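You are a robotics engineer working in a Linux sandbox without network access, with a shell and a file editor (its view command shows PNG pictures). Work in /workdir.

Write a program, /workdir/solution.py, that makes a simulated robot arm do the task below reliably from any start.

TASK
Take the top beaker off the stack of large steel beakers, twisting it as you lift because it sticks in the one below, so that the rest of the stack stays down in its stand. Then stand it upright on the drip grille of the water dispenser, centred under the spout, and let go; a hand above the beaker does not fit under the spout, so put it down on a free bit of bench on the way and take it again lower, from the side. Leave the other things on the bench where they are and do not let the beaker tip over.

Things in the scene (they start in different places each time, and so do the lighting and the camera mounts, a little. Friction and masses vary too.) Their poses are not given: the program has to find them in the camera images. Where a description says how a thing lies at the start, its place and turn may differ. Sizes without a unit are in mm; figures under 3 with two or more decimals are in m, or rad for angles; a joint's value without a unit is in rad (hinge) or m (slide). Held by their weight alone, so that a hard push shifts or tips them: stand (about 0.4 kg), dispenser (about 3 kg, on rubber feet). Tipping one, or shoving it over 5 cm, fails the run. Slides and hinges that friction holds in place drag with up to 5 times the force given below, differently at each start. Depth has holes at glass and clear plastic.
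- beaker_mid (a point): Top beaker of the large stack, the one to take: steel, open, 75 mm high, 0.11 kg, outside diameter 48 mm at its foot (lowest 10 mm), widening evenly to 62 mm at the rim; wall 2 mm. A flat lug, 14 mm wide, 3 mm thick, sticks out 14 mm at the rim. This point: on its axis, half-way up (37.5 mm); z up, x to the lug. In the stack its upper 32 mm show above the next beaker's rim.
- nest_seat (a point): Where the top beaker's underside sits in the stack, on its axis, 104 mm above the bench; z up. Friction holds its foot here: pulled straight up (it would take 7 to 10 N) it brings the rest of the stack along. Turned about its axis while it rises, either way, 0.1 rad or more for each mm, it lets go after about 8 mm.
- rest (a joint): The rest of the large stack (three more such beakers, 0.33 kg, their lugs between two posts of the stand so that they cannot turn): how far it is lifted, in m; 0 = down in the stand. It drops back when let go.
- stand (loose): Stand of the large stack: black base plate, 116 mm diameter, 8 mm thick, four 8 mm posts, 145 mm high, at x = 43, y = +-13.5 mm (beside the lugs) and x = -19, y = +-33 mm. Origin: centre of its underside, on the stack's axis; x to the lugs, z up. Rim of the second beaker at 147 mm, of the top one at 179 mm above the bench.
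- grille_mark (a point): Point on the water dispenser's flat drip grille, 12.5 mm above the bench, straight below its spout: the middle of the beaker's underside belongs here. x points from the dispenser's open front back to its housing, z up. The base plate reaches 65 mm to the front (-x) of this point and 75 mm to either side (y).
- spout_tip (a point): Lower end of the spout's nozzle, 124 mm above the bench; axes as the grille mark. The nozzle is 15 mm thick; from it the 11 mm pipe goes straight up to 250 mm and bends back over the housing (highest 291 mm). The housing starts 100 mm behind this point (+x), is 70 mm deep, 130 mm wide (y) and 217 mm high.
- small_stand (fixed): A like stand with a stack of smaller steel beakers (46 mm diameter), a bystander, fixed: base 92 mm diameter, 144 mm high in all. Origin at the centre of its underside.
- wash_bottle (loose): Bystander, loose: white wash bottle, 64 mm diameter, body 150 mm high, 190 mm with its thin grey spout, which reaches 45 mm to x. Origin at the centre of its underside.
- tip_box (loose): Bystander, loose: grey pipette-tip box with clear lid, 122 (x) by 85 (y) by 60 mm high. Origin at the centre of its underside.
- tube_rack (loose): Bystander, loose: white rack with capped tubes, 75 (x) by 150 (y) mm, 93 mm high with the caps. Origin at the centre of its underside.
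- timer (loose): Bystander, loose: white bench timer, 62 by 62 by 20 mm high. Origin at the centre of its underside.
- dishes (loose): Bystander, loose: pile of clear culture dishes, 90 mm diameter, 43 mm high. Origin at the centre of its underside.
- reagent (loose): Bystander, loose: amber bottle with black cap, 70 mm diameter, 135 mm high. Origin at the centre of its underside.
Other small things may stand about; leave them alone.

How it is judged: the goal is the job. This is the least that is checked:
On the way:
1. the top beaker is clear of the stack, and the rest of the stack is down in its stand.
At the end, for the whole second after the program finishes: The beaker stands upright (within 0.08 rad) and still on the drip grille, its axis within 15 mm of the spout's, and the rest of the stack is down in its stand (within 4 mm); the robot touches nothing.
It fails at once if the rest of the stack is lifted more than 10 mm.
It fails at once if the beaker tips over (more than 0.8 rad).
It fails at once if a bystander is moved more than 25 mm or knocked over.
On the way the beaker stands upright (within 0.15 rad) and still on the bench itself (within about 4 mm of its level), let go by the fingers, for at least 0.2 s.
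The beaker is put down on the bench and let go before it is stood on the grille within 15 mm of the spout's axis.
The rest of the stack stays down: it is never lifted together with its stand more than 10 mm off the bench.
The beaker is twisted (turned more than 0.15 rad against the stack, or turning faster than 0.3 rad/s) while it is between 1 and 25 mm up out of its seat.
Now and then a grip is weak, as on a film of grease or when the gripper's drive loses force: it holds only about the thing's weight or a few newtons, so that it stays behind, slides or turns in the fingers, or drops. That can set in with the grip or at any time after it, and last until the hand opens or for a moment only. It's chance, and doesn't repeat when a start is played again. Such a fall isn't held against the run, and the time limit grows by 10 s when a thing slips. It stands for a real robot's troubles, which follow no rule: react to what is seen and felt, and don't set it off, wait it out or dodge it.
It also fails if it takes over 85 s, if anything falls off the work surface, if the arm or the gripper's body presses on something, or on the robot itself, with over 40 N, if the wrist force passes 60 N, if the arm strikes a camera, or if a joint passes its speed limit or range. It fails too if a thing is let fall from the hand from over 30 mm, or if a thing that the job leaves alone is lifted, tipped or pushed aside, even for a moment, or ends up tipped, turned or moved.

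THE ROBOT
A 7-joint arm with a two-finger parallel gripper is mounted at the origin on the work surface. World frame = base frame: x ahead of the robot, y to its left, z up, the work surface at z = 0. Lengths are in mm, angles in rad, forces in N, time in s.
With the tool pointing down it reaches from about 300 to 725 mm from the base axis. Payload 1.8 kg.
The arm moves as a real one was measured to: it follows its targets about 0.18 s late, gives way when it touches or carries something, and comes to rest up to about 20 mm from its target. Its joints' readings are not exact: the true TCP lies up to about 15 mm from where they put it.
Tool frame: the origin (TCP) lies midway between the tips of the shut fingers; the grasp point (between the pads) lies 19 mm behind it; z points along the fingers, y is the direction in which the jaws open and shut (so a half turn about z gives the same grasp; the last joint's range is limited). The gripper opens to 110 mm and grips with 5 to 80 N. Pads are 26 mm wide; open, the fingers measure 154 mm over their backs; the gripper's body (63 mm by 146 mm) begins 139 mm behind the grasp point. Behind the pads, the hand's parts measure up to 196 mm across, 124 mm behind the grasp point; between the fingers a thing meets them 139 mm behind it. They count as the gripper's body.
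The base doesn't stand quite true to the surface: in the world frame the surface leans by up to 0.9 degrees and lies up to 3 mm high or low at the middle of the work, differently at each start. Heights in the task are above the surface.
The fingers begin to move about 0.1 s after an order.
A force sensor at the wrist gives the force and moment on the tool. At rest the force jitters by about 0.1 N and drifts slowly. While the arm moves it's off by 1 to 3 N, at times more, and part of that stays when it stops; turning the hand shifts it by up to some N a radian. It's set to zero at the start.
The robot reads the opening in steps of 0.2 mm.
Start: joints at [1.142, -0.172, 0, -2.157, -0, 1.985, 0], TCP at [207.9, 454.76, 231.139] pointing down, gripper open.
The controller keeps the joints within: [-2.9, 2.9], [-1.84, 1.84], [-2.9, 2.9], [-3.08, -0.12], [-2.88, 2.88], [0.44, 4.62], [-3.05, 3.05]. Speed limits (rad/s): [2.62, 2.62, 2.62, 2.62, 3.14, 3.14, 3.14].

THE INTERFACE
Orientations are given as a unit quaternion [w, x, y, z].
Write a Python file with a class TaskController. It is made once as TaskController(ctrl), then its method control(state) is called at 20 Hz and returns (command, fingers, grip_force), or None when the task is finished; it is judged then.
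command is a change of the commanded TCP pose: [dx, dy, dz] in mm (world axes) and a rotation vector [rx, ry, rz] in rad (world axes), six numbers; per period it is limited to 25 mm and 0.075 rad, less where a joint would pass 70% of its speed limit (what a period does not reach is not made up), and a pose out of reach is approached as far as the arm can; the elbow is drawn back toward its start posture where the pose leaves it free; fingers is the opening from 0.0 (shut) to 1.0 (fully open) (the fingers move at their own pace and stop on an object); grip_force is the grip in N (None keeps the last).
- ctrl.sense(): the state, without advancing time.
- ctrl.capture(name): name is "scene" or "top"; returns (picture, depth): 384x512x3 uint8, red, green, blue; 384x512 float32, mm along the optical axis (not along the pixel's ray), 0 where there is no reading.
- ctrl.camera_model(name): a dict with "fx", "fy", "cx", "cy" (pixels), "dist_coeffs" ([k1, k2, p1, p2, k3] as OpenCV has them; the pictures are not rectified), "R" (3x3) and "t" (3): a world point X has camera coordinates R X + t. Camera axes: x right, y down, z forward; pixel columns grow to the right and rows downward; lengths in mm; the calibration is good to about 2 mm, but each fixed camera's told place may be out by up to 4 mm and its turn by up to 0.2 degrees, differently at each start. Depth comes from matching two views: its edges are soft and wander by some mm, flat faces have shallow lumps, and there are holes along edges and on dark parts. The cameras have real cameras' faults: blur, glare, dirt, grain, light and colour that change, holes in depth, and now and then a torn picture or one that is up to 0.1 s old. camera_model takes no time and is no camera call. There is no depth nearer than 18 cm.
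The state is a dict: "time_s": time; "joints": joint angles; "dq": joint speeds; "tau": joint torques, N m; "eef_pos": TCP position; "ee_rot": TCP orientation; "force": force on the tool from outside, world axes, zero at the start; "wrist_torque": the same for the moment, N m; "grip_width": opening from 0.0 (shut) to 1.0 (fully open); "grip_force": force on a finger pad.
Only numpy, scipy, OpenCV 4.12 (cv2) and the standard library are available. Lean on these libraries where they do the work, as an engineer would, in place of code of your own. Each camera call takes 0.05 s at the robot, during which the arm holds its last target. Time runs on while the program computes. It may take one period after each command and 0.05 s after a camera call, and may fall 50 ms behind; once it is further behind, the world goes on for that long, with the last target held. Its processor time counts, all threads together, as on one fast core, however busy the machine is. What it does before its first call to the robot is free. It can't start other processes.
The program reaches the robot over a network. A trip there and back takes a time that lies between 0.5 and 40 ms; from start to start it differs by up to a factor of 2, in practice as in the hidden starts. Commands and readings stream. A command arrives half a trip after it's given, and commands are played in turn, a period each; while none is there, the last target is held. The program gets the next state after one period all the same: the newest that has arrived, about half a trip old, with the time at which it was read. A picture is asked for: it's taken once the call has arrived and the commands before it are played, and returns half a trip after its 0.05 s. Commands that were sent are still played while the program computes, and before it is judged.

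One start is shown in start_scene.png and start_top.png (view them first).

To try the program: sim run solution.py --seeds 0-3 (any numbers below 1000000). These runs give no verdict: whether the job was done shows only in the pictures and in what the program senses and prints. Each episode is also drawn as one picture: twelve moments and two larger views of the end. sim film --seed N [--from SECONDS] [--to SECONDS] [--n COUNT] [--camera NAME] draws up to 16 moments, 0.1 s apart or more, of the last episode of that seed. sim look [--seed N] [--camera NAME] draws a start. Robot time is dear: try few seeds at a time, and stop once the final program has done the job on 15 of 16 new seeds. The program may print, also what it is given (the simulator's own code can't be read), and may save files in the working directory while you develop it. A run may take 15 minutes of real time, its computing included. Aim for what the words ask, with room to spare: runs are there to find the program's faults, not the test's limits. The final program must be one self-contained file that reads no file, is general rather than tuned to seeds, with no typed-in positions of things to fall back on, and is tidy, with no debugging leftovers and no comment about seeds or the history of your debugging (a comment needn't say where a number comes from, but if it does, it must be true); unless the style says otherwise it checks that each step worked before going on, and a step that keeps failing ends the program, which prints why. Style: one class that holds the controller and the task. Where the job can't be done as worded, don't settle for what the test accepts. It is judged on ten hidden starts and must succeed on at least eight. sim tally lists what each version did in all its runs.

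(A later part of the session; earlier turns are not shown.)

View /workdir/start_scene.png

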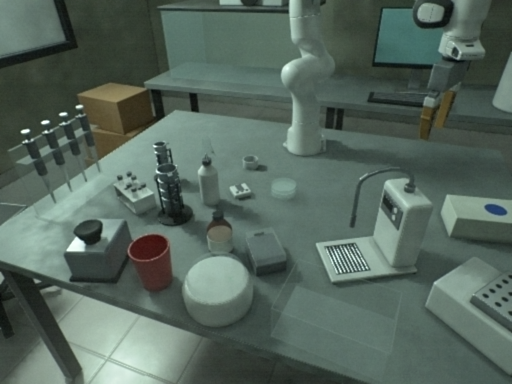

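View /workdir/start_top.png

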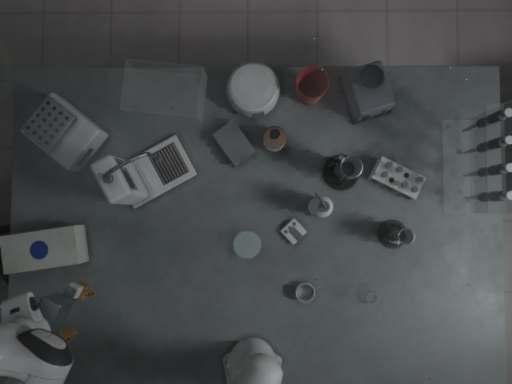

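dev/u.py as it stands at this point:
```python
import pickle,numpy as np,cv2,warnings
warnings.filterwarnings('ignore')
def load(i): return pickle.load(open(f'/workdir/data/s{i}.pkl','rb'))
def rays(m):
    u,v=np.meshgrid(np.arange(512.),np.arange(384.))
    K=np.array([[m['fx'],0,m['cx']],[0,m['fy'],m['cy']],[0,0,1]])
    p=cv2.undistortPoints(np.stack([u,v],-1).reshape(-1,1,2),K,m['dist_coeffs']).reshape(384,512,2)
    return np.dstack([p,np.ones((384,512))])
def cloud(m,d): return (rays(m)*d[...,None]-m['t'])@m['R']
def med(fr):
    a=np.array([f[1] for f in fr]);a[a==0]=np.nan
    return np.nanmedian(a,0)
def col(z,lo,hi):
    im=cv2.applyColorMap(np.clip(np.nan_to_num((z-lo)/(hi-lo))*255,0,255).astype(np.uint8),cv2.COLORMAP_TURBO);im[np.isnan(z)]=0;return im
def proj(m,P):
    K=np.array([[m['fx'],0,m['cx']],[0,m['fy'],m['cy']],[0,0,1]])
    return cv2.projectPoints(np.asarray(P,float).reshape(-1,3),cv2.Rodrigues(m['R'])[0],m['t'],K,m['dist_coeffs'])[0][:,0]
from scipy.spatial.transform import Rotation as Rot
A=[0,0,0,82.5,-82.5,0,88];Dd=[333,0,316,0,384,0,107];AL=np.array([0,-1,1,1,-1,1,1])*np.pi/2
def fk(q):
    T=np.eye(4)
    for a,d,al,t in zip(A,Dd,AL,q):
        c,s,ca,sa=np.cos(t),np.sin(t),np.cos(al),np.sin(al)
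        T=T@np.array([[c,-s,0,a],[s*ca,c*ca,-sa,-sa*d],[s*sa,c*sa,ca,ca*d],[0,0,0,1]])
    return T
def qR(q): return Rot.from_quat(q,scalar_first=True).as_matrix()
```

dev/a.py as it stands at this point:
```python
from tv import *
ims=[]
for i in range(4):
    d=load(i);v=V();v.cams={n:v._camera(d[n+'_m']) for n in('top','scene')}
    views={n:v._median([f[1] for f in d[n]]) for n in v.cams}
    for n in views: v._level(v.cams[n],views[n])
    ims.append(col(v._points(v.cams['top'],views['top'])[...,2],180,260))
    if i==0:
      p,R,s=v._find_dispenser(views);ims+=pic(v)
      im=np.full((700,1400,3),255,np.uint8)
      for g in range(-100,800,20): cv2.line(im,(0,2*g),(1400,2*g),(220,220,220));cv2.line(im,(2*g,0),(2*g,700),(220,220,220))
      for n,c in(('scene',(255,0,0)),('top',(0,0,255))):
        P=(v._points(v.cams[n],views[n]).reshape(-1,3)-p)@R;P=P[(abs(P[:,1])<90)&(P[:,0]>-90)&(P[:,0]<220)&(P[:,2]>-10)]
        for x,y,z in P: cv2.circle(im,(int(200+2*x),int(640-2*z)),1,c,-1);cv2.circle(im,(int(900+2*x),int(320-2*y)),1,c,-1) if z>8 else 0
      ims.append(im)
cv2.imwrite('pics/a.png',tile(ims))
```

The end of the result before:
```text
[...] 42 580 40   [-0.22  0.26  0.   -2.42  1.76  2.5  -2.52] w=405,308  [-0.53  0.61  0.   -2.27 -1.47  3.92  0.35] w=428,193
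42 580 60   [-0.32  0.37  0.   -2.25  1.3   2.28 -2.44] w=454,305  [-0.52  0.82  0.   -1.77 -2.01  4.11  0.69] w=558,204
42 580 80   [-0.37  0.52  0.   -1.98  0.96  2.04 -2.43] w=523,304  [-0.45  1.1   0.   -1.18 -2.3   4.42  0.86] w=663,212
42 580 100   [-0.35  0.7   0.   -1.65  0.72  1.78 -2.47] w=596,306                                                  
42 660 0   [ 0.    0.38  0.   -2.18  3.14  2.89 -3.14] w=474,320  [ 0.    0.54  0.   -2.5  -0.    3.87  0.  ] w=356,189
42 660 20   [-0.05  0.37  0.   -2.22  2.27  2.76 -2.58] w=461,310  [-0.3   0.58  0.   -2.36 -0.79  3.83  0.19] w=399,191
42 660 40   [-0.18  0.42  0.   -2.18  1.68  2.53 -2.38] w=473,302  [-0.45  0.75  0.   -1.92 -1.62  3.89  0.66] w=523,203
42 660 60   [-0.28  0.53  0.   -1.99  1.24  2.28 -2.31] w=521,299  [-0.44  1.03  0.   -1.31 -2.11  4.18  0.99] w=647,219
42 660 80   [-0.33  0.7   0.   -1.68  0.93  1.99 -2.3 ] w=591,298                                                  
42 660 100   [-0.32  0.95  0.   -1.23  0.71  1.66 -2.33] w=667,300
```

```bash
cd /workdir; cat > solution.py <<'E'
"""Take the top beaker off the stack and stand it under the water dispenser's spout.

Poses are found by fitting rendered models to the depth images. The hand is fitted in the
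same way, which removes the error of the joint readings. All poses are in the bench frame
(the world frame, levelled so that the bench is z = 0); units are mm, rad, N and s.
"""
import cv2
import numpy as np
from scipy import ndimage
from scipy.spatial import ConvexHull
from scipy.spatial.transform import Rotation

PERIOD = 0.05
UP = np.array([0.0, 0.0, 1.0])

# Arm: modified Denavit-Hartenberg rows (a, d, alpha), the last one reaching to the TCP.
LINKS = ((0, 333, 0), (0, 0, -np.pi / 2), (0, 316, np.pi / 2), (82.5, 0, np.pi / 2),
         (-82.5, 384, -np.pi / 2), (0, 0, np.pi / 2), (88, 348.3, np.pi / 2))
JOINTS_LOW = np.array([-2.9, -1.84, -2.9, -3.08, -2.88, 0.44, -3.05])
JOINTS_HIGH = np.array([2.9, 1.84, 2.9, -0.12, 2.88, 4.62, 3.05])
# Spheres (link, x, y, z, radius) that cover the forearm, the wrist and the gripper's body.
ARM_SPHERES = ((3, 0, 0, 0, 90), (4, 0, 0, -260, 70), (4, 0, 50, -130, 65), (4, 0, 0, 0, 65),
               (4, 0, 80, 0, 58), (6, 0, 0, -370, 58), (6, 0, 0, -320, 52), (6, 0, 0, -268, 50),
               (6, 55, 55, -268, 36), (6, 0, -48, -193, 46), (6, 0, 0, -193, 46), (6, 0, 48, -193, 46))
# Spheres (distance outside the pad, z, radius) that cover a finger.
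FINGER_SPHERES = ((8, -12, 16), (11, -40, 18), (16, -70, 22), (19, -100, 24), (26, -135, 25))
STROKE = 110.0
PAD_DEPTH = 19.0

# The things.
BEAKER_HEIGHT, RIM_DIAMETER = 75.0, 62.0
SEAT_HEIGHT, REST_HEIGHT, GRILLE_HEIGHT = 104.0, 147.0, 12.5
PIPE = np.array([(0, 0, 124), (0, 0, 250), (20, 0, 275), (68, 0, 286), (115, 0, 275), (135, 0, 250),
                 (135, 0, 217)], float)

# The grips.
TOP_GRIP_HEIGHT = 55.0      # fingertips above the beaker's underside
SIDE_GRIP_HEIGHT = 33.0     # grasp point above the beaker's underside
SIDE_PITCHES = np.radians([28, 35, 42])     # fingers below the horizontal
OPENING = 88.0
GRIP_FORCE = 35.0
STAND_OFF = 90.0            # length of the straight approaches from the side
CARRY_HEIGHT = 30.0         # beaker's underside above the bench on the way under the spout
TWIST_ANGLE, TWIST_RISE, TWIST_SECONDS = 2.3, 14.0, 3.0

# Obstacle map.
CELL = 8.0
MAP_ORIGIN = np.array([-100.0, -640.0, 0.0])
MAP_SHAPE = (122, 166, 46)
DEPTH_BLUR = 1.3            # pixels
GOOD_FIT = 0.85             # share of a model's pixels that must agree with the depth image


class TaskController:
    """The task is a generator that yields one command a period; a failed step raises RuntimeError."""

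    def __init__(self, ctrl):
        cv2.setNumThreads(1)
        self.ctrl = ctrl
        self.beaker_shape = self._beaker_shape()
        self.stack_shape = self._stack_shape()
        self.dispenser_shape = self._dispenser_shape()
        self.cams = {name: self._camera(ctrl.camera_model(name)) for name in ("top", "scene")}
        self.tilt, self.offset = np.eye(3), np.zeros(3)     # joint readings -> bench frame
        self.opening, self.grip = STROKE, GRIP_FORCE
        self.held = None                                    # opening while the beaker is held
        self.job = self._job()

    def control(self, state):
        self.state = state
        try:
            command = next(self.job, None)
        except RuntimeError as error:
            print(f"Stopped at {state['time_s']:.1f} s: {error}")
            return None
        return None if command is None else (command, self.opening / STROKE, self.grip)

    # ------------------------------------------------------------------ the task

    def _job(self):
        self._survey()
        yield from self._take_from_stack()
        yield from self._put_on_bench()
        yield from self._take_from_side()
        yield from self._put_on_grille()

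    def _survey(self):
        """Level and align the cameras, find the things and plan the regrasp."""
        views = self._look(frames=5)
        plane = np.mean([self._level(self.cams[name], views[name]) for name in views], axis=0)
        self.tilt, self.offset = Rotation.from_rotvec([-plane[1], plane[0], 0]).as_matrix(), -plane[2] * UP
        self._reset_reference()
        self.dispenser, self.stack = self._find_dispenser(views), self._find_stack(views)
        self._align_cameras(views)
        self._calibrate_hand(views, ["scene"])
        self._map_obstacles(views)
        self._plan_regrasp()

    def _take_from_stack(self):
        centre, lug = self.stack
        grip_pos = centre + (SEAT_HEIGHT + TOP_GRIP_HEIGHT) * UP
        above = grip_pos + 50 * UP
        rot, joints = self._top_pose(above, self._heading(lug), wrist=0.0)
        self.opening = OPENING
        yield from self._travel(above, rot, joints)
        yield from self._settle(3.0)
        self._calibrate_hand(self._look(["scene"]), ["scene"], [(self.stack_shape, *self.stack)])
        yield from self._move(above - 18 * UP, rot)
        yield from self._settle(2.0)
        yield from self._move(grip_pos, rot, speed=50)
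        yield from self._settle(1.2)
        yield from self._grasp(RIM_DIAMETER)
        yield from self._twist_out()

    def _twist_out(self):
        start, rot = self.ref_pos, self.ref_rot
        turn = TWIST_ANGLE * np.sign(self.state["joints"][6] or 1.0)
        for share in self._ramp(TWIST_SECONDS):
            yield from self._step(start + share * TWIST_RISE * UP, self._yaw(share * turn) @ rot)
        yield from self._hold(0.5)
        yield from self._move(start + 25 * UP, speed=15)
        yield from self._move(start + (REST_HEIGHT - SEAT_HEIGHT + 30) * UP, speed=80)

    def _put_on_bench(self):
        pos = self.spot + (TOP_GRIP_HEIGHT + 22) * UP
        rot, joints = self._top_pose(pos, self._heading(self.pick_rot), wrist=0.5 * self.state["joints"][6])
        yield from self._travel(pos, rot, joints)
        yield from self._set_down()
        yield from self._move(self.ref_pos + 55 * UP)

    def _take_from_side(self):
        rot = self.pick_rot
        back = STAND_OFF * rot[:, 2]
        grip_pos = self._side_grip(self.spot, rot)
        yield from self._travel(grip_pos - back, rot, self.pick_joints, avoid=self.spot)
        yield from self._settle(3.0)
        views = self._look()
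        self._calibrate_hand(views, views)
        beaker, _, score = self._fit_beaker(views, self.spot)
        if score < GOOD_FIT:
            raise RuntimeError("the beaker is not standing where it was put down")
        grip_pos = self._side_grip(beaker, rot)
        yield from self._move(grip_pos - 0.7 * back, rot)
        yield from self._move(grip_pos, rot, speed=80)
        yield from self._settle(1.2)
        yield from self._grasp(57.0)

    def _put_on_grille(self):
        mark, rot = self.dispenser[0], self.dock_rot
        over = self._side_grip(mark + CARRY_HEIGHT * UP, rot)
        yield from self._move(self.ref_pos + CARRY_HEIGHT * UP)
        yield from self._travel(over - STAND_OFF * self._yaw(self._heading(rot))[:, 0], rot, self.dock_joints)
        yield from self._move(over, rot, speed=100)
        yield from self._settle(2.0)
        views = self._look()
        self._calibrate_hand(views, views, [(self.dispenser_shape, *self.dispenser)])
        beaker, _, score = self._fit_beaker(views, self._carried(), held=True)
        yield from self._move(self.ref_pos + (mark - beaker) * (1, 1, 0))
        yield from self._settle(1.5)
        yield from self._set_down()
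        yield from self._move(self.ref_pos - STAND_OFF * rot[:, 2], speed=100)
        yield from self._hold(0.3)
        beaker, _, score = self._fit_beaker(self._look(), mark + GRILLE_HEIGHT * UP)
        print(f"The beaker stands on the grille, {np.linalg.norm((beaker - mark)[:2]):.1f} mm from the spout's axis.")

    def _carried(self):
        """Where the middle of the beaker's underside should be in the side grip."""
        pos, rot = self._pose()
        return pos - PAD_DEPTH * rot[:, 2] - SIDE_GRIP_HEIGHT * UP

    # ------------------------------------------------------------------ contact moves

    def _grasp(self, diameter):
        """Close slowly; when one finger touches first, move the hand over instead of pushing."""
        jaw = self.ref_rot[:, 1]
        for _ in range(4):
            rest = yield from self._mean_force()
            push = 0.0
            while abs(push) < 0.7 and self.state["grip_force"] < 2 and self.opening > diameter - 10:
                self.opening -= 0.8
                yield from self._hold(PERIOD, gain=0)
                push = (self.state["force"] - rest) @ jaw
            gap = (self._width() - diameter) / 2
            self.note("touch", self._width(), push, self.state["grip_force"])
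            if abs(push) < 0.7 or gap < 1.0:
                break
            self.opening = self._width() + 3
            yield from self._move(self.ref_pos + np.sign(push) * gap * jaw)
            yield from self._settle(0.8)
            self.opening = diameter + 8
        self.opening = 0.0
        yield from self._hold(0.5, gain=0)
        self.held = self._width()
        self._reset_reference()

    def _set_down(self):
        """Lower the beaker until the wrist feels it stand, then let go."""
        rest = yield from self._mean_force()
        floor, pressed = self.ref_pos[2] - 60, 0
        while pressed < 2:
            if self.ref_pos[2] < floor:
                raise RuntimeError("felt no surface under the beaker")
            yield from self._step(self.ref_pos - 0.9 * UP, self.ref_rot, gain=(1, 1, 0))
            pressed = pressed + 1 if self.state["force"][2] - rest[2] > 2.0 else 0
        self.note("down", self._pose()[0])
        yield from self._step(self.ref_pos + 3 * UP, self.ref_rot, gain=0)
        yield from self._hold(0.2, gain=0)
        self.held, self.opening = None, OPENING
        yield from self._hold(0.5, gain=0)
        self._reset_reference()

    def _mean_force(self, periods=4):
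        readings = []
        for _ in range(periods):
            yield from self._hold(PERIOD, gain=0)
            readings.append(self.state["force"])
        return np.mean(readings, axis=0)

    def note(self, *a):
        pass

    # ------------------------------------------------------------------ servo

    def _pose(self):
        rot = Rotation.from_quat(self.state["ee_rot"], scalar_first=True).as_matrix()
        return self.tilt @ self.state["eef_pos"] + self.offset, self.tilt @ rot

    def _width(self):
        return self.state["grip_width"] * STROKE

    def _reset_reference(self):
        self.ref_pos, self.ref_rot = self._pose()
        self.sent = np.zeros((12, 6))

    def _error(self):
        pos, rot = self._pose()
        return np.r_[self.ref_pos - pos, Rotation.from_matrix(self.ref_rot @ rot.T).as_rotvec()]

    def _step(self, pos, rot, gain=1.0):
        """One period: move the reference and trim away the error that the arm's delay does not explain."""
        under_way = np.array([1, 1, 0.85, 0.62, 0.42, 0.26, 0.15, 0.08, 0.04, 0.02, 0.01, 0]) @ self.sent
        move = np.r_[pos - self.ref_pos, Rotation.from_matrix(rot @ self.ref_rot.T).as_rotvec()]
        gains = np.r_[np.ones(3) * gain, np.ones(3) * np.max(gain)] * 0.35 / (1 + np.linalg.norm(under_way[:3]) / 15)
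        command = move + gains * (self._error() - under_way)
        self.ref_pos, self.ref_rot = pos, rot
        self.sent = np.vstack([command, self.sent[:-1]])
        yield np.r_[command[:3] @ self.tilt, command[3:] @ self.tilt]
        if np.linalg.norm(self.state["force"]) > 25:
            raise RuntimeError("the hand pressed on something")

    def _hold(self, seconds, gain=1.0):
        for _ in range(round(seconds / PERIOD)):
            yield from self._step(self.ref_pos, self.ref_rot, gain)

    def _settle(self, tolerance, seconds=1.5):
        calm = 0
        for _ in range(round(seconds / PERIOD)):
            yield from self._hold(PERIOD)
            still = np.abs(self.state["dq"]).max() < 0.02
            calm = calm + 1 if still and np.linalg.norm(self._error()[:3]) < tolerance else 0
            if calm == 2:
                return

    @staticmethod
    def _ramp(seconds):
        """Shares from 0 to 1, a period apart, with a soft start and stop."""
        count = max(round(seconds / PERIOD), 2)
        speed = np.minimum(np.minimum(np.arange(count) + 1, count - np.arange(count)), 6)
        return np.cumsum(speed) / speed.sum()

    def _move(self, pos, rot=None, speed=120.0):
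        """Straight move."""
        start, start_rot = self.ref_pos, self.ref_rot
        turn = np.zeros(3) if rot is None else Rotation.from_matrix(rot @ start_rot.T).as_rotvec()
        for share in self._ramp(0.25 + max(np.linalg.norm(pos - start) / speed, np.linalg.norm(turn))):
            yield from self._step(start + share * (pos - start), Rotation.from_rotvec(share * turn).as_matrix() @ start_rot)

    def _travel(self, pos, rot, joints, avoid=None):
        """Long move: rise, swing the joints over, come down."""
        for step_pos, step_rot in zip(*self._route(pos, rot, joints, avoid)):
            yield from self._step(step_pos, step_rot)

    # ------------------------------------------------------------------ kinematics and planning

    @staticmethod
    def _yaw(angle):
        return Rotation.from_rotvec(UP * angle).as_matrix()

    @staticmethod
    def _heading(rot):
        """Direction on the bench in which a tilted hand points, or else that of the x axis."""
        x, y = rot[:2, 2] if abs(rot[2, 2]) < 0.9 else rot[:2, 0]
        return np.arctan2(y, x)

    @staticmethod
    def _hand_rot(heading, pitch):
        """Hand with level jaws, pointing along `heading` and `pitch` below the horizontal."""
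        angles = np.stack(np.broadcast_arrays(heading, pitch - np.pi / 2, np.pi), axis=-1)
        return Rotation.from_euler("ZYX", angles).as_matrix()

    @staticmethod
    def _side_grip(foot, rot):
        """TCP for the side grip on a beaker whose underside is at `foot`."""
        return foot + SIDE_GRIP_HEIGHT * UP + PAD_DEPTH * rot[..., 2]

    @staticmethod
    def _frames(joints):
        """Link frames (n, 7, 4, 4) for joint angles (n, 7)."""
        frames = [np.eye(4)]
        for (a, d, alpha), c, s in zip(LINKS, np.cos(joints.T), np.sin(joints.T)):
            ca, sa = np.cos(alpha), np.sin(alpha)
            link = np.zeros((len(joints), 4, 4))
            link[:, :3, :2] = np.array([[c, -s], [s * ca, c * ca], [s * sa, c * sa]]).transpose(2, 0, 1)
            link[:, :, 2:] = [[0, a], [-sa, -sa * d], [ca, ca * d], [0, 1]]
            frames.append(frames[-1] @ link)
        return np.stack(frames[1:], axis=1)

    def _solve(self, pos, rot, joints):
        """Joint angles for poses (n), with the elbow upright, and their margins to the joint limits."""
        for _ in range(10):
            frames = self._frames(joints)
            tip, axes = frames[:, 6, :3, 3], frames[:, :, :3, 2]
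            jac = np.dstack([np.cross(axes, tip[:, None] - frames[:, :, :3, 3]) / 400, axes])
            jac[:, 2] = 0
            miss = rot @ frames[:, 6, :3, :3].transpose(0, 2, 1)
            error = np.c_[(pos - tip) / 400, Rotation.from_matrix(miss).as_rotvec()]
            step = (jac @ np.linalg.solve(jac.transpose(0, 2, 1) @ jac + 1e-3 * np.eye(6), error[..., None]))[..., 0]
            joints = joints + step / np.maximum(1, np.abs(step).max(axis=1, keepdims=True) / 0.5)
        margin = np.minimum(joints - JOINTS_LOW, JOINTS_HIGH - joints).min(axis=1)
        return joints, np.where(np.abs(error).max(axis=1) < 0.01, margin, -1.0)

    def _top_pose(self, pos, heading, wrist):
        """Hand pointing down with its x axis along +-heading, the last joint nearest to `wrist`."""
        bearing = np.arctan2(pos[1], pos[0])
        last = wrist + (bearing - heading - wrist + np.pi / 2) % np.pi - np.pi / 2
        rot = self._hand_rot(bearing - last, np.pi / 2)
        joints, _ = self._solve(pos[None], rot[None], np.array([[bearing, 0, 0, -2, 0, 2, last]]))
        return rot, joints[0]

    def _side_options(self, feet, swings, pitches):
        """All side grips on the beakers at `feet`, turned by `swings` from radial, with their costs."""
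        index, swing, pitch = (a.ravel() for a in np.meshgrid(np.arange(len(feet)), swings, pitches))
        foot, side = feet[index], np.sign(swing)
        bearing = np.arctan2(foot[:, 1], foot[:, 0])
        rot = self._hand_rot(bearing + swing, pitch) * (-1, -1, 1)
        pos = self._side_grip(foot, rot)
        joints = np.tile([0, 0.25, 0, -2.4, 0, 2.25, 0], (len(foot), 1))
        joints[:, 0], joints[:, 4], joints[:, 6] = bearing - 0.35 * side, side * (2.7 - 1.2 * abs(swing)), 0.5 * side
        margin, room = np.inf, np.inf
        for back in (0, STAND_OFF):
            joints, spare = self._solve(pos - back * rot[..., 2], rot, joints)
            margin = np.minimum(margin, np.minimum(spare, np.pi - 0.2 - joints[:, 5]))
            room = np.minimum(room, self._clearance(self._spheres(self._frames(joints), OPENING)))
        cost = 2 * np.maximum(45 - room, 0) + 150 * np.maximum(0.45 - margin, 0) + 40 * pitch
        cost[(margin < 0.15) | (room < 10)] = np.inf
        return {"foot": foot, "rot": rot, "joints": joints, "swing": swing, "pitch": pitch, "cost": cost, "room": room, "margin": margin}

    def _plan_regrasp(self):
        """Choose the free bit of bench and the directions of the hand there and at the spout."""
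        swings = np.radians(np.arange(25, 101, 7.5))
        mark = self.dispenser[0] + GRILLE_HEIGHT * UP
        docks = self._side_options(mark[None], np.r_[swings, -swings], SIDE_PITCHES)
        spots = np.argwhere(self.free[::3, ::3] > 80) * 3 * CELL + MAP_ORIGIN[:2]
        reach = np.hypot(*spots.T)
        spots = spots[(reach > 340) & (reach < 660) & (spots[:, 0] > 100)]
        spots = np.c_[spots, np.zeros(len(spots))]
        for dock in np.argsort(docks["cost"])[:4]:
            if np.isinf(docks["cost"][dock]) or not len(spots):
                break
            entry = mark - STAND_OFF * self._yaw(self._heading(docks["rot"][dock]))[:, 0]
            near = spots[np.argsort(np.linalg.norm(spots - entry, axis=1))[:60]]
            picks = self._side_options(near, swings[::2] * np.sign(docks["swing"][dock]), [docks["pitch"][dock]])
            column = picks["foot"][:, None] + np.array([190, 250])[:, None] * UP
            cost = (picks["cost"] + 0.08 * np.linalg.norm(picks["foot"] - entry, axis=1)
                    + 8 * abs(picks["joints"] - docks["joints"][dock]).max(axis=1)
                    + np.maximum(130 - self._clearance((column, 0)), 0))
            pick = cost.argmin()
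            if np.isfinite(cost[pick]):
                self.spot, self.pick_rot, self.pick_joints = (picks[key][pick] for key in ("foot", "rot", "joints"))
                self.dock_rot, self.dock_joints = docks["rot"][dock], docks["joints"][dock]
                self.note("plan", self.spot, *[(np.degrees(o["swing"][i]), np.degrees(o["pitch"][i]), o["room"][i], o["margin"][i]) for o, i in ((picks, pick), (docks, dock))])
                return
        raise RuntimeError("found no free bit of bench and no clear way under the spout")

    def _spheres(self, frames, opening):
        """Centres (n, k, 3) and radii (k) of the spheres that cover the arm."""
        fingers = [(6, 0, side * (opening / 2 + out), z, r) for out, z, r in FINGER_SPHERES for side in (-1, 1)]
        table = np.array([*ARM_SPHERES, *fingers])
        links = frames[:, table[:, 0].astype(int)]
        return (links[..., :3, :3] @ table[:, 1:4, None])[..., 0] + links[..., :3, 3], table[:, 4]

    def _clearance(self, spheres):
        centres, radii = spheres
        cells = np.moveaxis((centres - MAP_ORIGIN) / CELL, -1, 0)
        distance = ndimage.map_coordinates(self.distance, cells, order=1, mode="nearest")
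        return (np.hypot(distance, np.maximum(cells[2] - MAP_SHAPE[2], 0) * CELL) - radii).min(axis=-1)

    def _route(self, pos, rot, joints, avoid):
        """Poses, a period apart, of the lowest clear route; `avoid` is a beaker standing on the bench."""
        start, span = np.array(self.state["joints"]), joints - self.state["joints"]
        line = self._frames(start + np.linspace(0, 1, 11)[:, None] * span)[:, 6]
        turning = Rotation.from_matrix(line[1:, :3, :3] @ line[:-1, :3, :3].transpose(0, 2, 1)).magnitude().max()
        sliding = np.linalg.norm(np.diff(line[:, :2, 3], axis=0), axis=1).max()
        swing_time = max(10 * sliding / 280, 10 * turning / 1.1, np.abs(span).max() / 1.1, PERIOD)
        end_turns = Rotation.from_matrix([self.ref_rot @ line[0, :3, :3].T, rot @ line[-1, :3, :3].T]).as_rotvec()
        end_shifts = np.array([self.ref_pos, pos]) - line[[0, -1], :3, 3]
        best = (-np.inf,)
        for level in max(self.ref_pos[2], pos[2]) + np.arange(0, 221, 20):
            times = np.cumsum([0.4, (level - self.ref_pos[2]) / 200, swing_time, (level - pos[2]) / 200])
            clock = np.arange(0, times[-1] + 0.45, PERIOD)
            share, height = (ndimage.gaussian_filter1d(np.interp(clock, times, knots), 3, mode="nearest", radius=8)
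                             for knots in ((0, 0, 1, 1), (self.ref_pos[2], level, level, pos[2])))
            frames = self._frames(start + share[:, None] * span)
            blend = np.c_[1 - share, share]
            path = np.c_[(frames[:, 6, :3, 3] + blend @ end_shifts)[:, :2], height]
            frames[:, :, :3, 3] += (path - frames[:, 6, :3, 3])[:, None]
            centres, radii = self._spheres(frames, self.held or self.opening)
            room = self._clearance((centres, radii))
            if self.held:
                drop = TOP_GRIP_HEIGHT if self.ref_rot[2, 2] < -0.9 else SIDE_GRIP_HEIGHT + PAD_DEPTH * self.ref_rot[2, 2]
                foot = path - PAD_DEPTH * frames[:, 6, :3, 2] * (1, 1, 0) - drop * UP
                room = np.minimum(room, self._clearance((foot[:, None] + np.outer([22, 60], UP), np.array([32, 45]))))
            if avoid is not None:
                room = np.minimum(room, (np.linalg.norm(centres - avoid - 45 * UP, axis=2) - radii - 45).min(axis=1))
            spare = room.min() - min(30, room[0] - 3, room[-1] - 3)
            if spare > best[0]:
                best = (spare, room.min(), path, Rotation.from_rotvec(blend @ end_turns).as_matrix() @ frames[:, 6, :3, :3])
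            if spare >= 0:
                break
        self.note("route", best[0], best[1], best[2][:, 2].max(), len(best[2]) * PERIOD)
        if best[0] < 0 and best[1] < 10:
            raise RuntimeError("found no clear route")
        return best[2:]

    def _map_obstacles(self, views):
        """Distance to the nearest thing in space (self.distance) and on the bench (self.free)."""
        top, scene = self.cams["top"], self.cams["scene"]
        centres, radii = self._spheres(self._frames(np.array([self.state["joints"]])), STROKE)
        centres, radii = np.vstack([centres[0], np.outer([50, 200, 350], UP)]), np.r_[radii, 120, 100, 110]
        robot = np.zeros(views["top"].shape, np.uint8)
        for pixel, distance, radius in zip(*self._project(top, centres), radii):
            cv2.circle(robot, tuple(pixel.astype(int).tolist()), int((radius + 30) * top["lens"][0, 0] / distance), 1, -1)
        robot = robot > 0
        seen = self._points(top, views["top"])
        seen[..., 2] = cv2.medianBlur(np.nan_to_num(seen[..., 2]).astype(np.float32), 3)
        holes = ndimage.binary_opening(np.isnan(views["top"]), np.ones((4, 4))) & ~robot

        # A clear thing leaves a hole in depth: it may be wherever the scene camera does not see past it either.
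        rays = top["rays"] @ top["rot"]
        along = lambda mask, z: top["eye"] + rays[mask] * (z - top["eye"][2]) / rays[mask][:, 2:]
        holes[1::2] = holes[:, 1::2] = False
        clear = np.vstack([along(holes, z) for z in range(20, 141, 15)])
        pixels, distance = self._project(scene, clear)
        u, v = np.clip(pixels, 0, (511, 383)).round().astype(int).T
        clear = clear[~(views["scene"][v, u] > distance + 15)]
        points = np.vstack([seen[np.isfinite(views["top"]) & ~robot & (abs(seen[..., 2]) > 8)], clear])

        def heights(points):
            cells = ((points[:, :2] - MAP_ORIGIN[:2]) / CELL).round().astype(int)
            inside = ((cells >= 0) & (cells < MAP_SHAPE[:2])).all(axis=1)
            grid = np.zeros(MAP_SHAPE[:2])
            np.maximum.at(grid, tuple(cells[inside].T), abs(points[inside, 2]))
            return grid

        height = heights(points[points[:, 2] > 0])
        cells = np.moveaxis(np.indices(MAP_SHAPE[:2]), 0, -1) * CELL + MAP_ORIGIN[:2]
        height[np.linalg.norm(cells - self.stack[0][:2], axis=2) < 50] = REST_HEIGHT
        x, y = np.moveaxis((cells - self.dispenser[0][:2]) @ self.dispenser[1][:2, :2], -1, 0)
        height[(x > -72) & (x < 180) & (abs(y) < 82)] = GRILLE_HEIGHT
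        height[(x > 96) & (x < 174) & (abs(y) < 69)] = 217
        unseen = heights(along(robot, 1)) + heights(points[points[:, 2] < -50])
        self.free = ndimage.distance_transform_edt(height + unseen == 0) * CELL

        solid = np.arange(MAP_SHAPE[2]) * CELL < np.where(height > 15, height + CELL / 2, 0)[..., None]
        pipe = np.vstack([np.linspace(a, b, 20) for a, b in zip(PIPE, PIPE[1:])]) @ self.dispenser[1].T + self.dispenser[0]
        solid[tuple(((pipe - MAP_ORIGIN) / CELL).round().astype(int).T)] = True
        self.distance = (ndimage.distance_transform_edt(~solid) - 0.3) * CELL

    # ------------------------------------------------------------------ models of the things

    @staticmethod
    def _solid(corners, cavity=None):
        """Convex body, from which the convex `cavity` is cut."""
        corners = np.asarray(corners, float)
        return {"corners": corners, "faces": np.unique(ConvexHull(corners).equations.round(5), axis=0), "cavity": cavity}

    def _box(self, xs, ys, zs):
        return self._solid([(x, y, z) for x in xs for y in ys for z in zs])

    def _round(self, profile, centre=(0, 0), sides=16, cavity=None):
        """Upright body of revolution through the (radius, z) pairs."""
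        turn = np.arange(sides) * 2 * np.pi / sides
        ring = np.c_[np.cos(turn), np.sin(turn)] * 2 / (1 + np.cos(np.pi / sides))
        return self._solid([(*(centre + r * xy), z) for r, z in profile for xy in ring], cavity)

    def _beaker_shape(self, z=0.0):
        inside = self._round([(21.3, z + 2), (29.1, z + 76)])
        return [self._round([(23.3, z), (31, z + 75)], cavity=inside), self._box((30, 45), (-7, 7), (z + 72, z + 75))]

    def _stack_shape(self):
        """The stand and its beakers; the last two solids are the top beaker."""
        posts = ((43, 13.5), (43, -13.5), (-19, 33), (-19, -33))
        stand = [self._round([(58, 0), (58, 8)])] + [self._round([(4, 0), (4, 145)], post, 6) for post in posts]
        return stand + [solid for z in np.linspace(8, SEAT_HEIGHT, 4) for solid in self._beaker_shape(z)]

    def _dispenser_shape(self):
        housing = [(x, y, z) for z, cut in ((12, 0), (210, 0), (217, 7)) for dx, dy in ((0, 8), (8, 0))
                   for x in (100 + cut + dx, 170 - cut - dx) for y in (-65 + cut + dy, 65 - cut - dy)]
        ball = 6.0 * np.vstack([np.eye(3), -np.eye(3)])
        pipe = [self._solid(np.vstack([a + ball, b + ball])) for a, b in zip(PIPE, PIPE[1:])]
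        return [self._box((-65, 175), (-75, 75), (0, 12)), self._solid(housing), *pipe]

    def _hand_shape(self):
        shape = [self._box((-26, 26), (-73, 73), (-228, -158)), self._round([(31.5, -241), (31.5, -228)])]
        for side in (-1, 1):
            y = lambda out: side * (self._width() / 2 + out)
            finger = [(x, y(out), z) for half, back, z in ((9, 3, 0), (12, 32, -80), (13, 39, -123))
                      for x in (-half, half) for out in (0, back)]
            shape += [self._solid(finger), self._box((-14.5, 14.5), (y(13), y(43)), (-147, -123)),
                      self._box((-10, 10), (y(13), y(35)), (-158, -147))]
        return shape

    # ------------------------------------------------------------------ cameras

    @staticmethod
    def _camera(model):
        lens = np.array([[model["fx"], 0, model["cx"]], [0, model["fy"], model["cy"]], [0, 0, 1]])
        dist, rot = np.array(model["dist_coeffs"], float), np.array(model["R"], float)
        pixels = np.dstack(np.meshgrid(np.arange(512.0), np.arange(384.0)))
        flat = cv2.undistortPoints(pixels.reshape(-1, 1, 2), lens, dist).reshape(pixels.shape)
        rays = np.dstack([flat, np.ones(flat.shape[:2])]).astype(np.float32)
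        return {"lens": lens, "dist": dist, "rays": rays, "rot": rot, "eye": -rot.T @ model["t"]}

    def _look(self, names=("top", "scene"), frames=3):
        """Median depth image of each camera, NaN where most frames have no reading."""
        views = {}
        for name in names:
            depths = np.array([self.ctrl.capture(name)[1] for _ in range(frames)])
            depths = np.sort(np.where(depths > 0, depths, np.inf), axis=0)
            count = np.isfinite(depths).sum(axis=0)
            middle = np.take_along_axis(depths, np.stack([np.maximum(count - 1, 0) // 2, count // 2]), axis=0)
            views[name] = np.where(2 * count > frames, middle.mean(axis=0), np.nan)
        self.state = self.ctrl.sense()
        self.sent[:] = 0
        return views

    @staticmethod
    def _points(cam, depth):
        return (cam["rays"] * depth[..., None]) @ cam["rot"] + cam["eye"]

    @staticmethod
    def _project(cam, points):
        """Pixels and depths of points (n, 3)."""
        local = (points - cam["eye"]) @ cam["rot"].T
        return cv2.projectPoints(local, np.zeros(3), np.zeros(3), cam["lens"], cam["dist"])[0][:, 0], local[:, 2]

    def _level(self, cam, depth):
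        """Fit the bench's plane (slope in x, slope in y, height) and put the camera in the bench frame."""
        p = self._points(cam, depth)[::3, ::3].reshape(-1, 3)
        p = p[(p[:, 0] > 150) & (p[:, 0] < 750) & (abs(p[:, 1]) < 500) & (abs(p[:, 2]) < 30)]
        basis = np.c_[p[:, :2], np.ones(len(p))]
        plane = np.array([0, 0, np.median(p[:, 2])])
        for band in (12, 8, 5, 4, 4):
            near = abs(p[:, 2] - basis @ plane) < band
            plane = np.linalg.lstsq(basis[near], p[near, 2], rcond=None)[0]
        tilt = Rotation.from_rotvec([-plane[1], plane[0], 0]).as_matrix()
        cam["eye"], cam["rot"] = tilt @ (cam["eye"] - plane[2] * UP), cam["rot"] @ tilt.T
        return plane

    # ------------------------------------------------------------------ fitting models to depth

    @staticmethod
    def _render(cam, rays, shape, pos, rot):
        """Inverse depth of a shape along rays (3, n), 0 where they miss it."""
        eye, turn = np.r_[(cam["eye"] - pos) @ rot, 1], cam["rot"] @ rot

        def span(solid):
            gap = -solid["faces"] @ eye
            slopes = (solid["faces"][:, :3] @ turn.T / gap[:, None]).astype(np.float32)
            return (slopes[gap < 0] @ rays).min(axis=0), (slopes[gap > 0] @ rays).max(axis=0)

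        nearest = np.zeros(rays.shape[1], np.float32)
        for solid in shape:
            enter, leave = span(solid)
            if solid["cavity"]:
                hollow_enter, hollow_leave = span(solid["cavity"])
                enter = np.where((hollow_enter >= enter) & (hollow_leave <= enter), hollow_leave, enter)
            np.maximum(nearest, enter * (enter >= leave), out=nearest)
        return nearest

    def _window(self, cam, depth, shape, pos, rot, others, fine):
        """The depth around a shape, less what hides it, and a function that draws it as the camera would."""
        pixels, distance = self._project(cam, np.vstack([solid["corners"] for solid in shape]) @ rot.T + pos)
        u0, v0 = np.clip(pixels.min(axis=0) - 9, 0, (500, 372)).astype(int)
        u1, v1 = np.clip(pixels.max(axis=0) + 10, (u0 + 8, v0 + 8), (512, 384)).astype(int)
        grid = cv2.resize(cam["rays"][v0:v1, u0:u1], None, fx=fine, fy=fine)
        rays = np.ascontiguousarray(grid.reshape(-1, 3).T)
        far = distance.max() + 50
        seen = np.minimum(depth[v0:v1, u0:u1], far)
        behind = np.maximum(-(cam["rot"][:, 2] @ rays) / cam["eye"][2], 1 / (far + 300)).astype(np.float32)
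        for other in others:
            behind = np.maximum(behind, self._render(cam, rays, *other))
        blur = lambda image: cv2.GaussianBlur(image, (0, 0), DEPTH_BLUR)
        lit = (~ndimage.binary_opening(np.isnan(seen), np.ones((4, 4)))).astype(np.float32) + 1e-3
        share = blur(lit)

        def draw(pos, rot):
            own = self._render(cam, rays, shape, pos, rot)
            image = cv2.resize(np.maximum(own, behind).reshape(grid.shape[:2]), seen.shape[::-1], interpolation=cv2.INTER_AREA)
            return np.minimum(share / blur(image * lit), far), (own > behind).reshape(grid.shape[:2])[::fine, ::fine]

        in_front = seen < ndimage.minimum_filter(draw(pos, rot)[0], 15) - 35
        return np.where(ndimage.binary_dilation(in_front, iterations=3), np.nan, seen), draw

    def _fit(self, views, shape, pos, rot, spread, others=(), fine=2, stages=(4, 2, 1, 0.8)):
        """Robust Gauss-Newton fit of a shape's pose; returns it and the share of pixels that agree.

        `spread` is the uncertainty of the first guess (x, y, z and the turns about them), 0 for fixed.
        `others` are the (shape, pos, rot) of things nearby. `stages` scale the tolerance, coarse to fine.
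        """
        windows = [self._window(self.cams[name], depth, shape, pos, rot, others, fine) for name, depth in views.items()]
        free = np.flatnonzero(spread)
        prior = np.array(spread, float)[free] ** -2
        size = np.ptp(np.vstack([solid["corners"] for solid in shape])[:, :2], axis=0).max()
        steps = np.diag([1, 1, 1] + [2.5 / size] * 3)[free]
        posed = lambda x: (pos + x[:3], Rotation.from_rotvec(x[3:]).as_matrix() @ rot)
        x = np.zeros(6)
        for slack in stages:
            slopes = [np.array([(draw(*posed(x + h))[0] - draw(*posed(x - h))[0]).ravel() / (2 * h.sum()) for h in steps])
                      for _, draw in windows]
            for _ in range(2):
                normal, pull, agree, total = np.diag(prior), -x[free] * prior, 0, 0
                for (seen, draw), jac in zip(windows, slopes):
                    drawn, covered = draw(*posed(x))
                    valid = np.isfinite(seen)
                    error = np.where(valid, seen - drawn, 0)
                    # Edges wander by about a pixel, and some 20 neighbouring pixels err together.
                    sigma = slack * np.hypot(4, cv2.GaussianBlur(np.hypot(*np.gradient(drawn)), (0, 0), 0.8))
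                    weight = valid / (sigma ** 2 + error ** 2 / 2) / 20
                    normal = normal + (jac * weight.ravel()) @ jac.T
                    pull = pull + jac @ (weight * error).ravel()
                    agree += (covered & valid & (abs(error) < 2 * sigma)).sum()
                    total += (covered & valid).sum()
                x[free] += np.linalg.solve(normal, pull)
        return (*posed(x), agree / max(total, 30))

    def _best_yaw(self, views, shape, pos, others=()):
        """The turn of a beaker's lug that suits the top view best."""
        seen, draw = self._window(self.cams["top"], views["top"], shape, pos, np.eye(3), others, 1)
        turns = [self._yaw(angle) for angle in np.arange(24) * np.pi / 12]
        return min(turns, key=lambda rot: np.nansum(np.minimum(abs(seen - draw(pos, rot)[0]), 60)))

    def _find_cup(self, views, floor):
        """Place in the top view that looks most like a beaker whose underside is `floor` above the bench."""
        cam = self.cams["top"]
        p = self._points(cam, views["top"])
        height = np.nan_to_num(p[..., 2], nan=floor + 35).astype(np.float32)
        radius = np.hypot(*np.mgrid[-12:13, -12:13]) * (cam["eye"][2] - floor - 35) / cam["lens"][0, 0]
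        misfit = sum(cv2.filter2D(np.minimum(abs(height - level), 50), -1, mask / mask.sum())
                     for mask, level in ((radius < 13, floor + 3), (abs(radius - 27) < 3, floor + 50)))
        reach = np.hypot(p[..., 0], p[..., 1])
        misfit[~((reach > 250) & (reach < 800))] = np.inf
        return p.reshape(-1, 3)[misfit.argmin()] * (1, 1, 0)

    def _find_stack(self, views):
        top, shape = {"top": views["top"]}, self.stack_shape
        pos, _, _ = self._fit(top, shape, self._find_cup(views, SEAT_HEIGHT), np.eye(3), (10, 10, 0, 0, 0, 0), stages=(2, 1))
        pos, rot, score = self._fit(top, shape, pos, self._best_yaw(top, shape, pos), (10, 10, 0, 0, 0, 0.3), stages=(1.5, 0.8))
        if score < GOOD_FIT:
            raise RuntimeError("did not find the stack")
        return pos, rot

    def _find_dispenser(self, views):
        """The housing's top gives a first guess, and the pipe tells which side is its front."""
        p = self._points(self.cams["top"], views["top"])
        high = (p[..., 2] > 195) & (p[..., 2] < 295) & (np.hypot(p[..., 0], p[..., 1]) > 250)
        high = ndimage.binary_closing(high, iterations=2).astype(np.uint8)
        labels, count = ndimage.label(cv2.morphologyEx(high, cv2.MORPH_OPEN, cv2.getStructuringElement(cv2.MORPH_ELLIPSE, (13, 13))))
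        for label in range(1, count + 1):
            lid = p[(labels == label) & (abs(p[..., 2] - 212) < 15)][:, :2]
            if len(lid) < 200:
                continue
            short, long = np.linalg.eigh(np.cov(lid.T))[1].T
            along, across = (p[..., :2] - lid.mean(axis=0)) @ short, (p[..., :2] - lid.mean(axis=0)) @ long
            pipe = (abs(across) < 25) & (abs(along) > 55) & (abs(along) < 150) & (p[..., 2] > 130) & (p[..., 2] < 300)
            rot = self._yaw(np.arctan2(short[1], short[0]) + np.pi * (along[pipe].sum() > 0))
            pos, rot, score = self._fit({"top": views["top"]}, self.dispenser_shape, np.r_[lid.mean(axis=0), 0] - 135 * rot[:, 0],
                                        rot, (15, 15, 0, 0, 0, 0.1), fine=1)
            if score > GOOD_FIT:
                return pos, rot
        raise RuntimeError("did not find the dispenser")

    def _align_cameras(self, views):
        """Shift the scene camera until it agrees with the top one, then refit the things to both."""
        scene = {"scene": views["scene"]}
        for shape, (pos, rot), weight in ((self.dispenser_shape, self.dispenser, 1.0), (self.stack_shape, self.stack, 0.5)):
            seen, _, score = self._fit(scene, shape, pos, rot, (6, 6, 0, 0, 0, 0), fine=1, stages=(3, 1.5, 0.8))
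            if score > GOOD_FIT:
                self.cams["scene"]["eye"] -= weight * (seen - pos)
        self.dispenser = self._fit(views, self.dispenser_shape, *self.dispenser, (4, 4, 0, 0, 0, 0.03), fine=1, stages=(0.8,))[:2]
        # The hand is measured against the stack by the scene camera alone, so that view counts most here.
        self.stack = self._fit(scene, self.stack_shape, *self.stack, (2.5, 2.5, 0, 0, 0, 0), stages=(1, 0.8))[:2]

    def _calibrate_hand(self, views, names, others=()):
        """Correct the joint readings by where the cameras see the hand."""
        pos, rot = self._pose()
        seen, _, score = self._fit({name: views[name] for name in names}, self._hand_shape(), pos, rot,
                                   (10, 10, 10, 0.007, 0.007, 0.007), others, fine=1)
        self.note("hand", seen - pos, score)
        if score < GOOD_FIT or np.linalg.norm(seen - pos) > 30:
            raise RuntimeError("the cameras do not see the hand where it should be")
        self.offset = self.offset + seen - pos
        self.ref_pos = self.ref_pos + seen - pos

    def _fit_beaker(self, views, foot, held=False):
        """Pose of the upright beaker near `foot` and how well it fits."""
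        others = [(self._hand_shape(), *self._pose()), (self.dispenser_shape, *self.dispenser)]
        rot = self._best_yaw(views, self.beaker_shape, foot, others)
        found = self._fit(views, self.beaker_shape, foot, rot, (10, 10, 5 * held, 0, 0, 0.3), others)
        self.note("beaker", found[0], found[0] - foot, self._heading(found[1]), found[2])
        return found
E
cat > dev/off.py <<'E'
import sys,time;sys.path.insert(0,'/workdir')
from u import *
import solution as S
np.set_printoptions(precision=1,suppress=True,linewidth=220)
def fmt(a):
    return ' '.join(x if isinstance(x,str) else str(np.round(np.array(x,float),2)) for x in a)
class C:
    def __init__(s,d): s.d=d;s.k=0
    def camera_model(s,n): return s.d[n+'_m']
    def capture(s,n): s.k+=1;return s.d[n][s.k%5]
    def sense(s): return s.d['st']
class T(S.TaskController):
    def note(s,*a): print('  ',fmt(a))
if __name__=='__main__':
  ims=[]
  for i in range(12):
    d=load(i);t=T(C(d));t.state=d['st'];t0=time.process_time();t._survey();print(i,time.process_time()-t0,t.stack[0],t.dispenser[0],t.pick_joints,t.dock_joints)
    h=(t.distance<1).sum(2)*8.;im=cv2.resize(col(h,0,250),None,fx=3,fy=3,interpolation=0)
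    px=lambda p:tuple((((p[:2]-S.MAP_ORIGIN[:2])/8+.5)*3).astype(int)[::-1].tolist())
    for q,c in((t.pick_joints,(255,255,255)),(t.dock_joints,(0,255,255))):
        for p,r in zip(*[a[0] if a.ndim>1 else a for a in t._spheres(t._frames(q[None]),88)]): cv2.circle(im,px(p),int(r*3/8),c,1)
    cv2.circle(im,px(t.spot),12,(0,0,255),-1);ims.append(im[::-1,::-1])
  cv2.imwrite('pics/a.png',np.vstack([np.hstack(ims[i:i+4]) for i in(0,4,8)]))
E
export OMP_NUM_THREADS=1 OPENBLAS_NUM_THREADS=1; python3 dev/off.py
```

View /workdir/pics/a.png

```text
Traceback (most recent call last):
  File "/workdir/dev/off.py", line 17, in <module>
    d=load(i);t=T(C(d));t.state=d['st'];t0=time.process_time();t._survey();print(i,time.process_time()-t0,t.stack[0],t.dispenser[0],t.pick_joints,t.dock_joints)
                                                               ~~~~~~~~~^^
  File "/workdir/solution.py", line 89, in _survey
    views = self._look(frames=5)
  File "/workdir/solution.py", line 544, in _look
    self.sent[:] = 0
    ^^^^^^^^^
AttributeError: 'T' object has no attribute 'sent'
```

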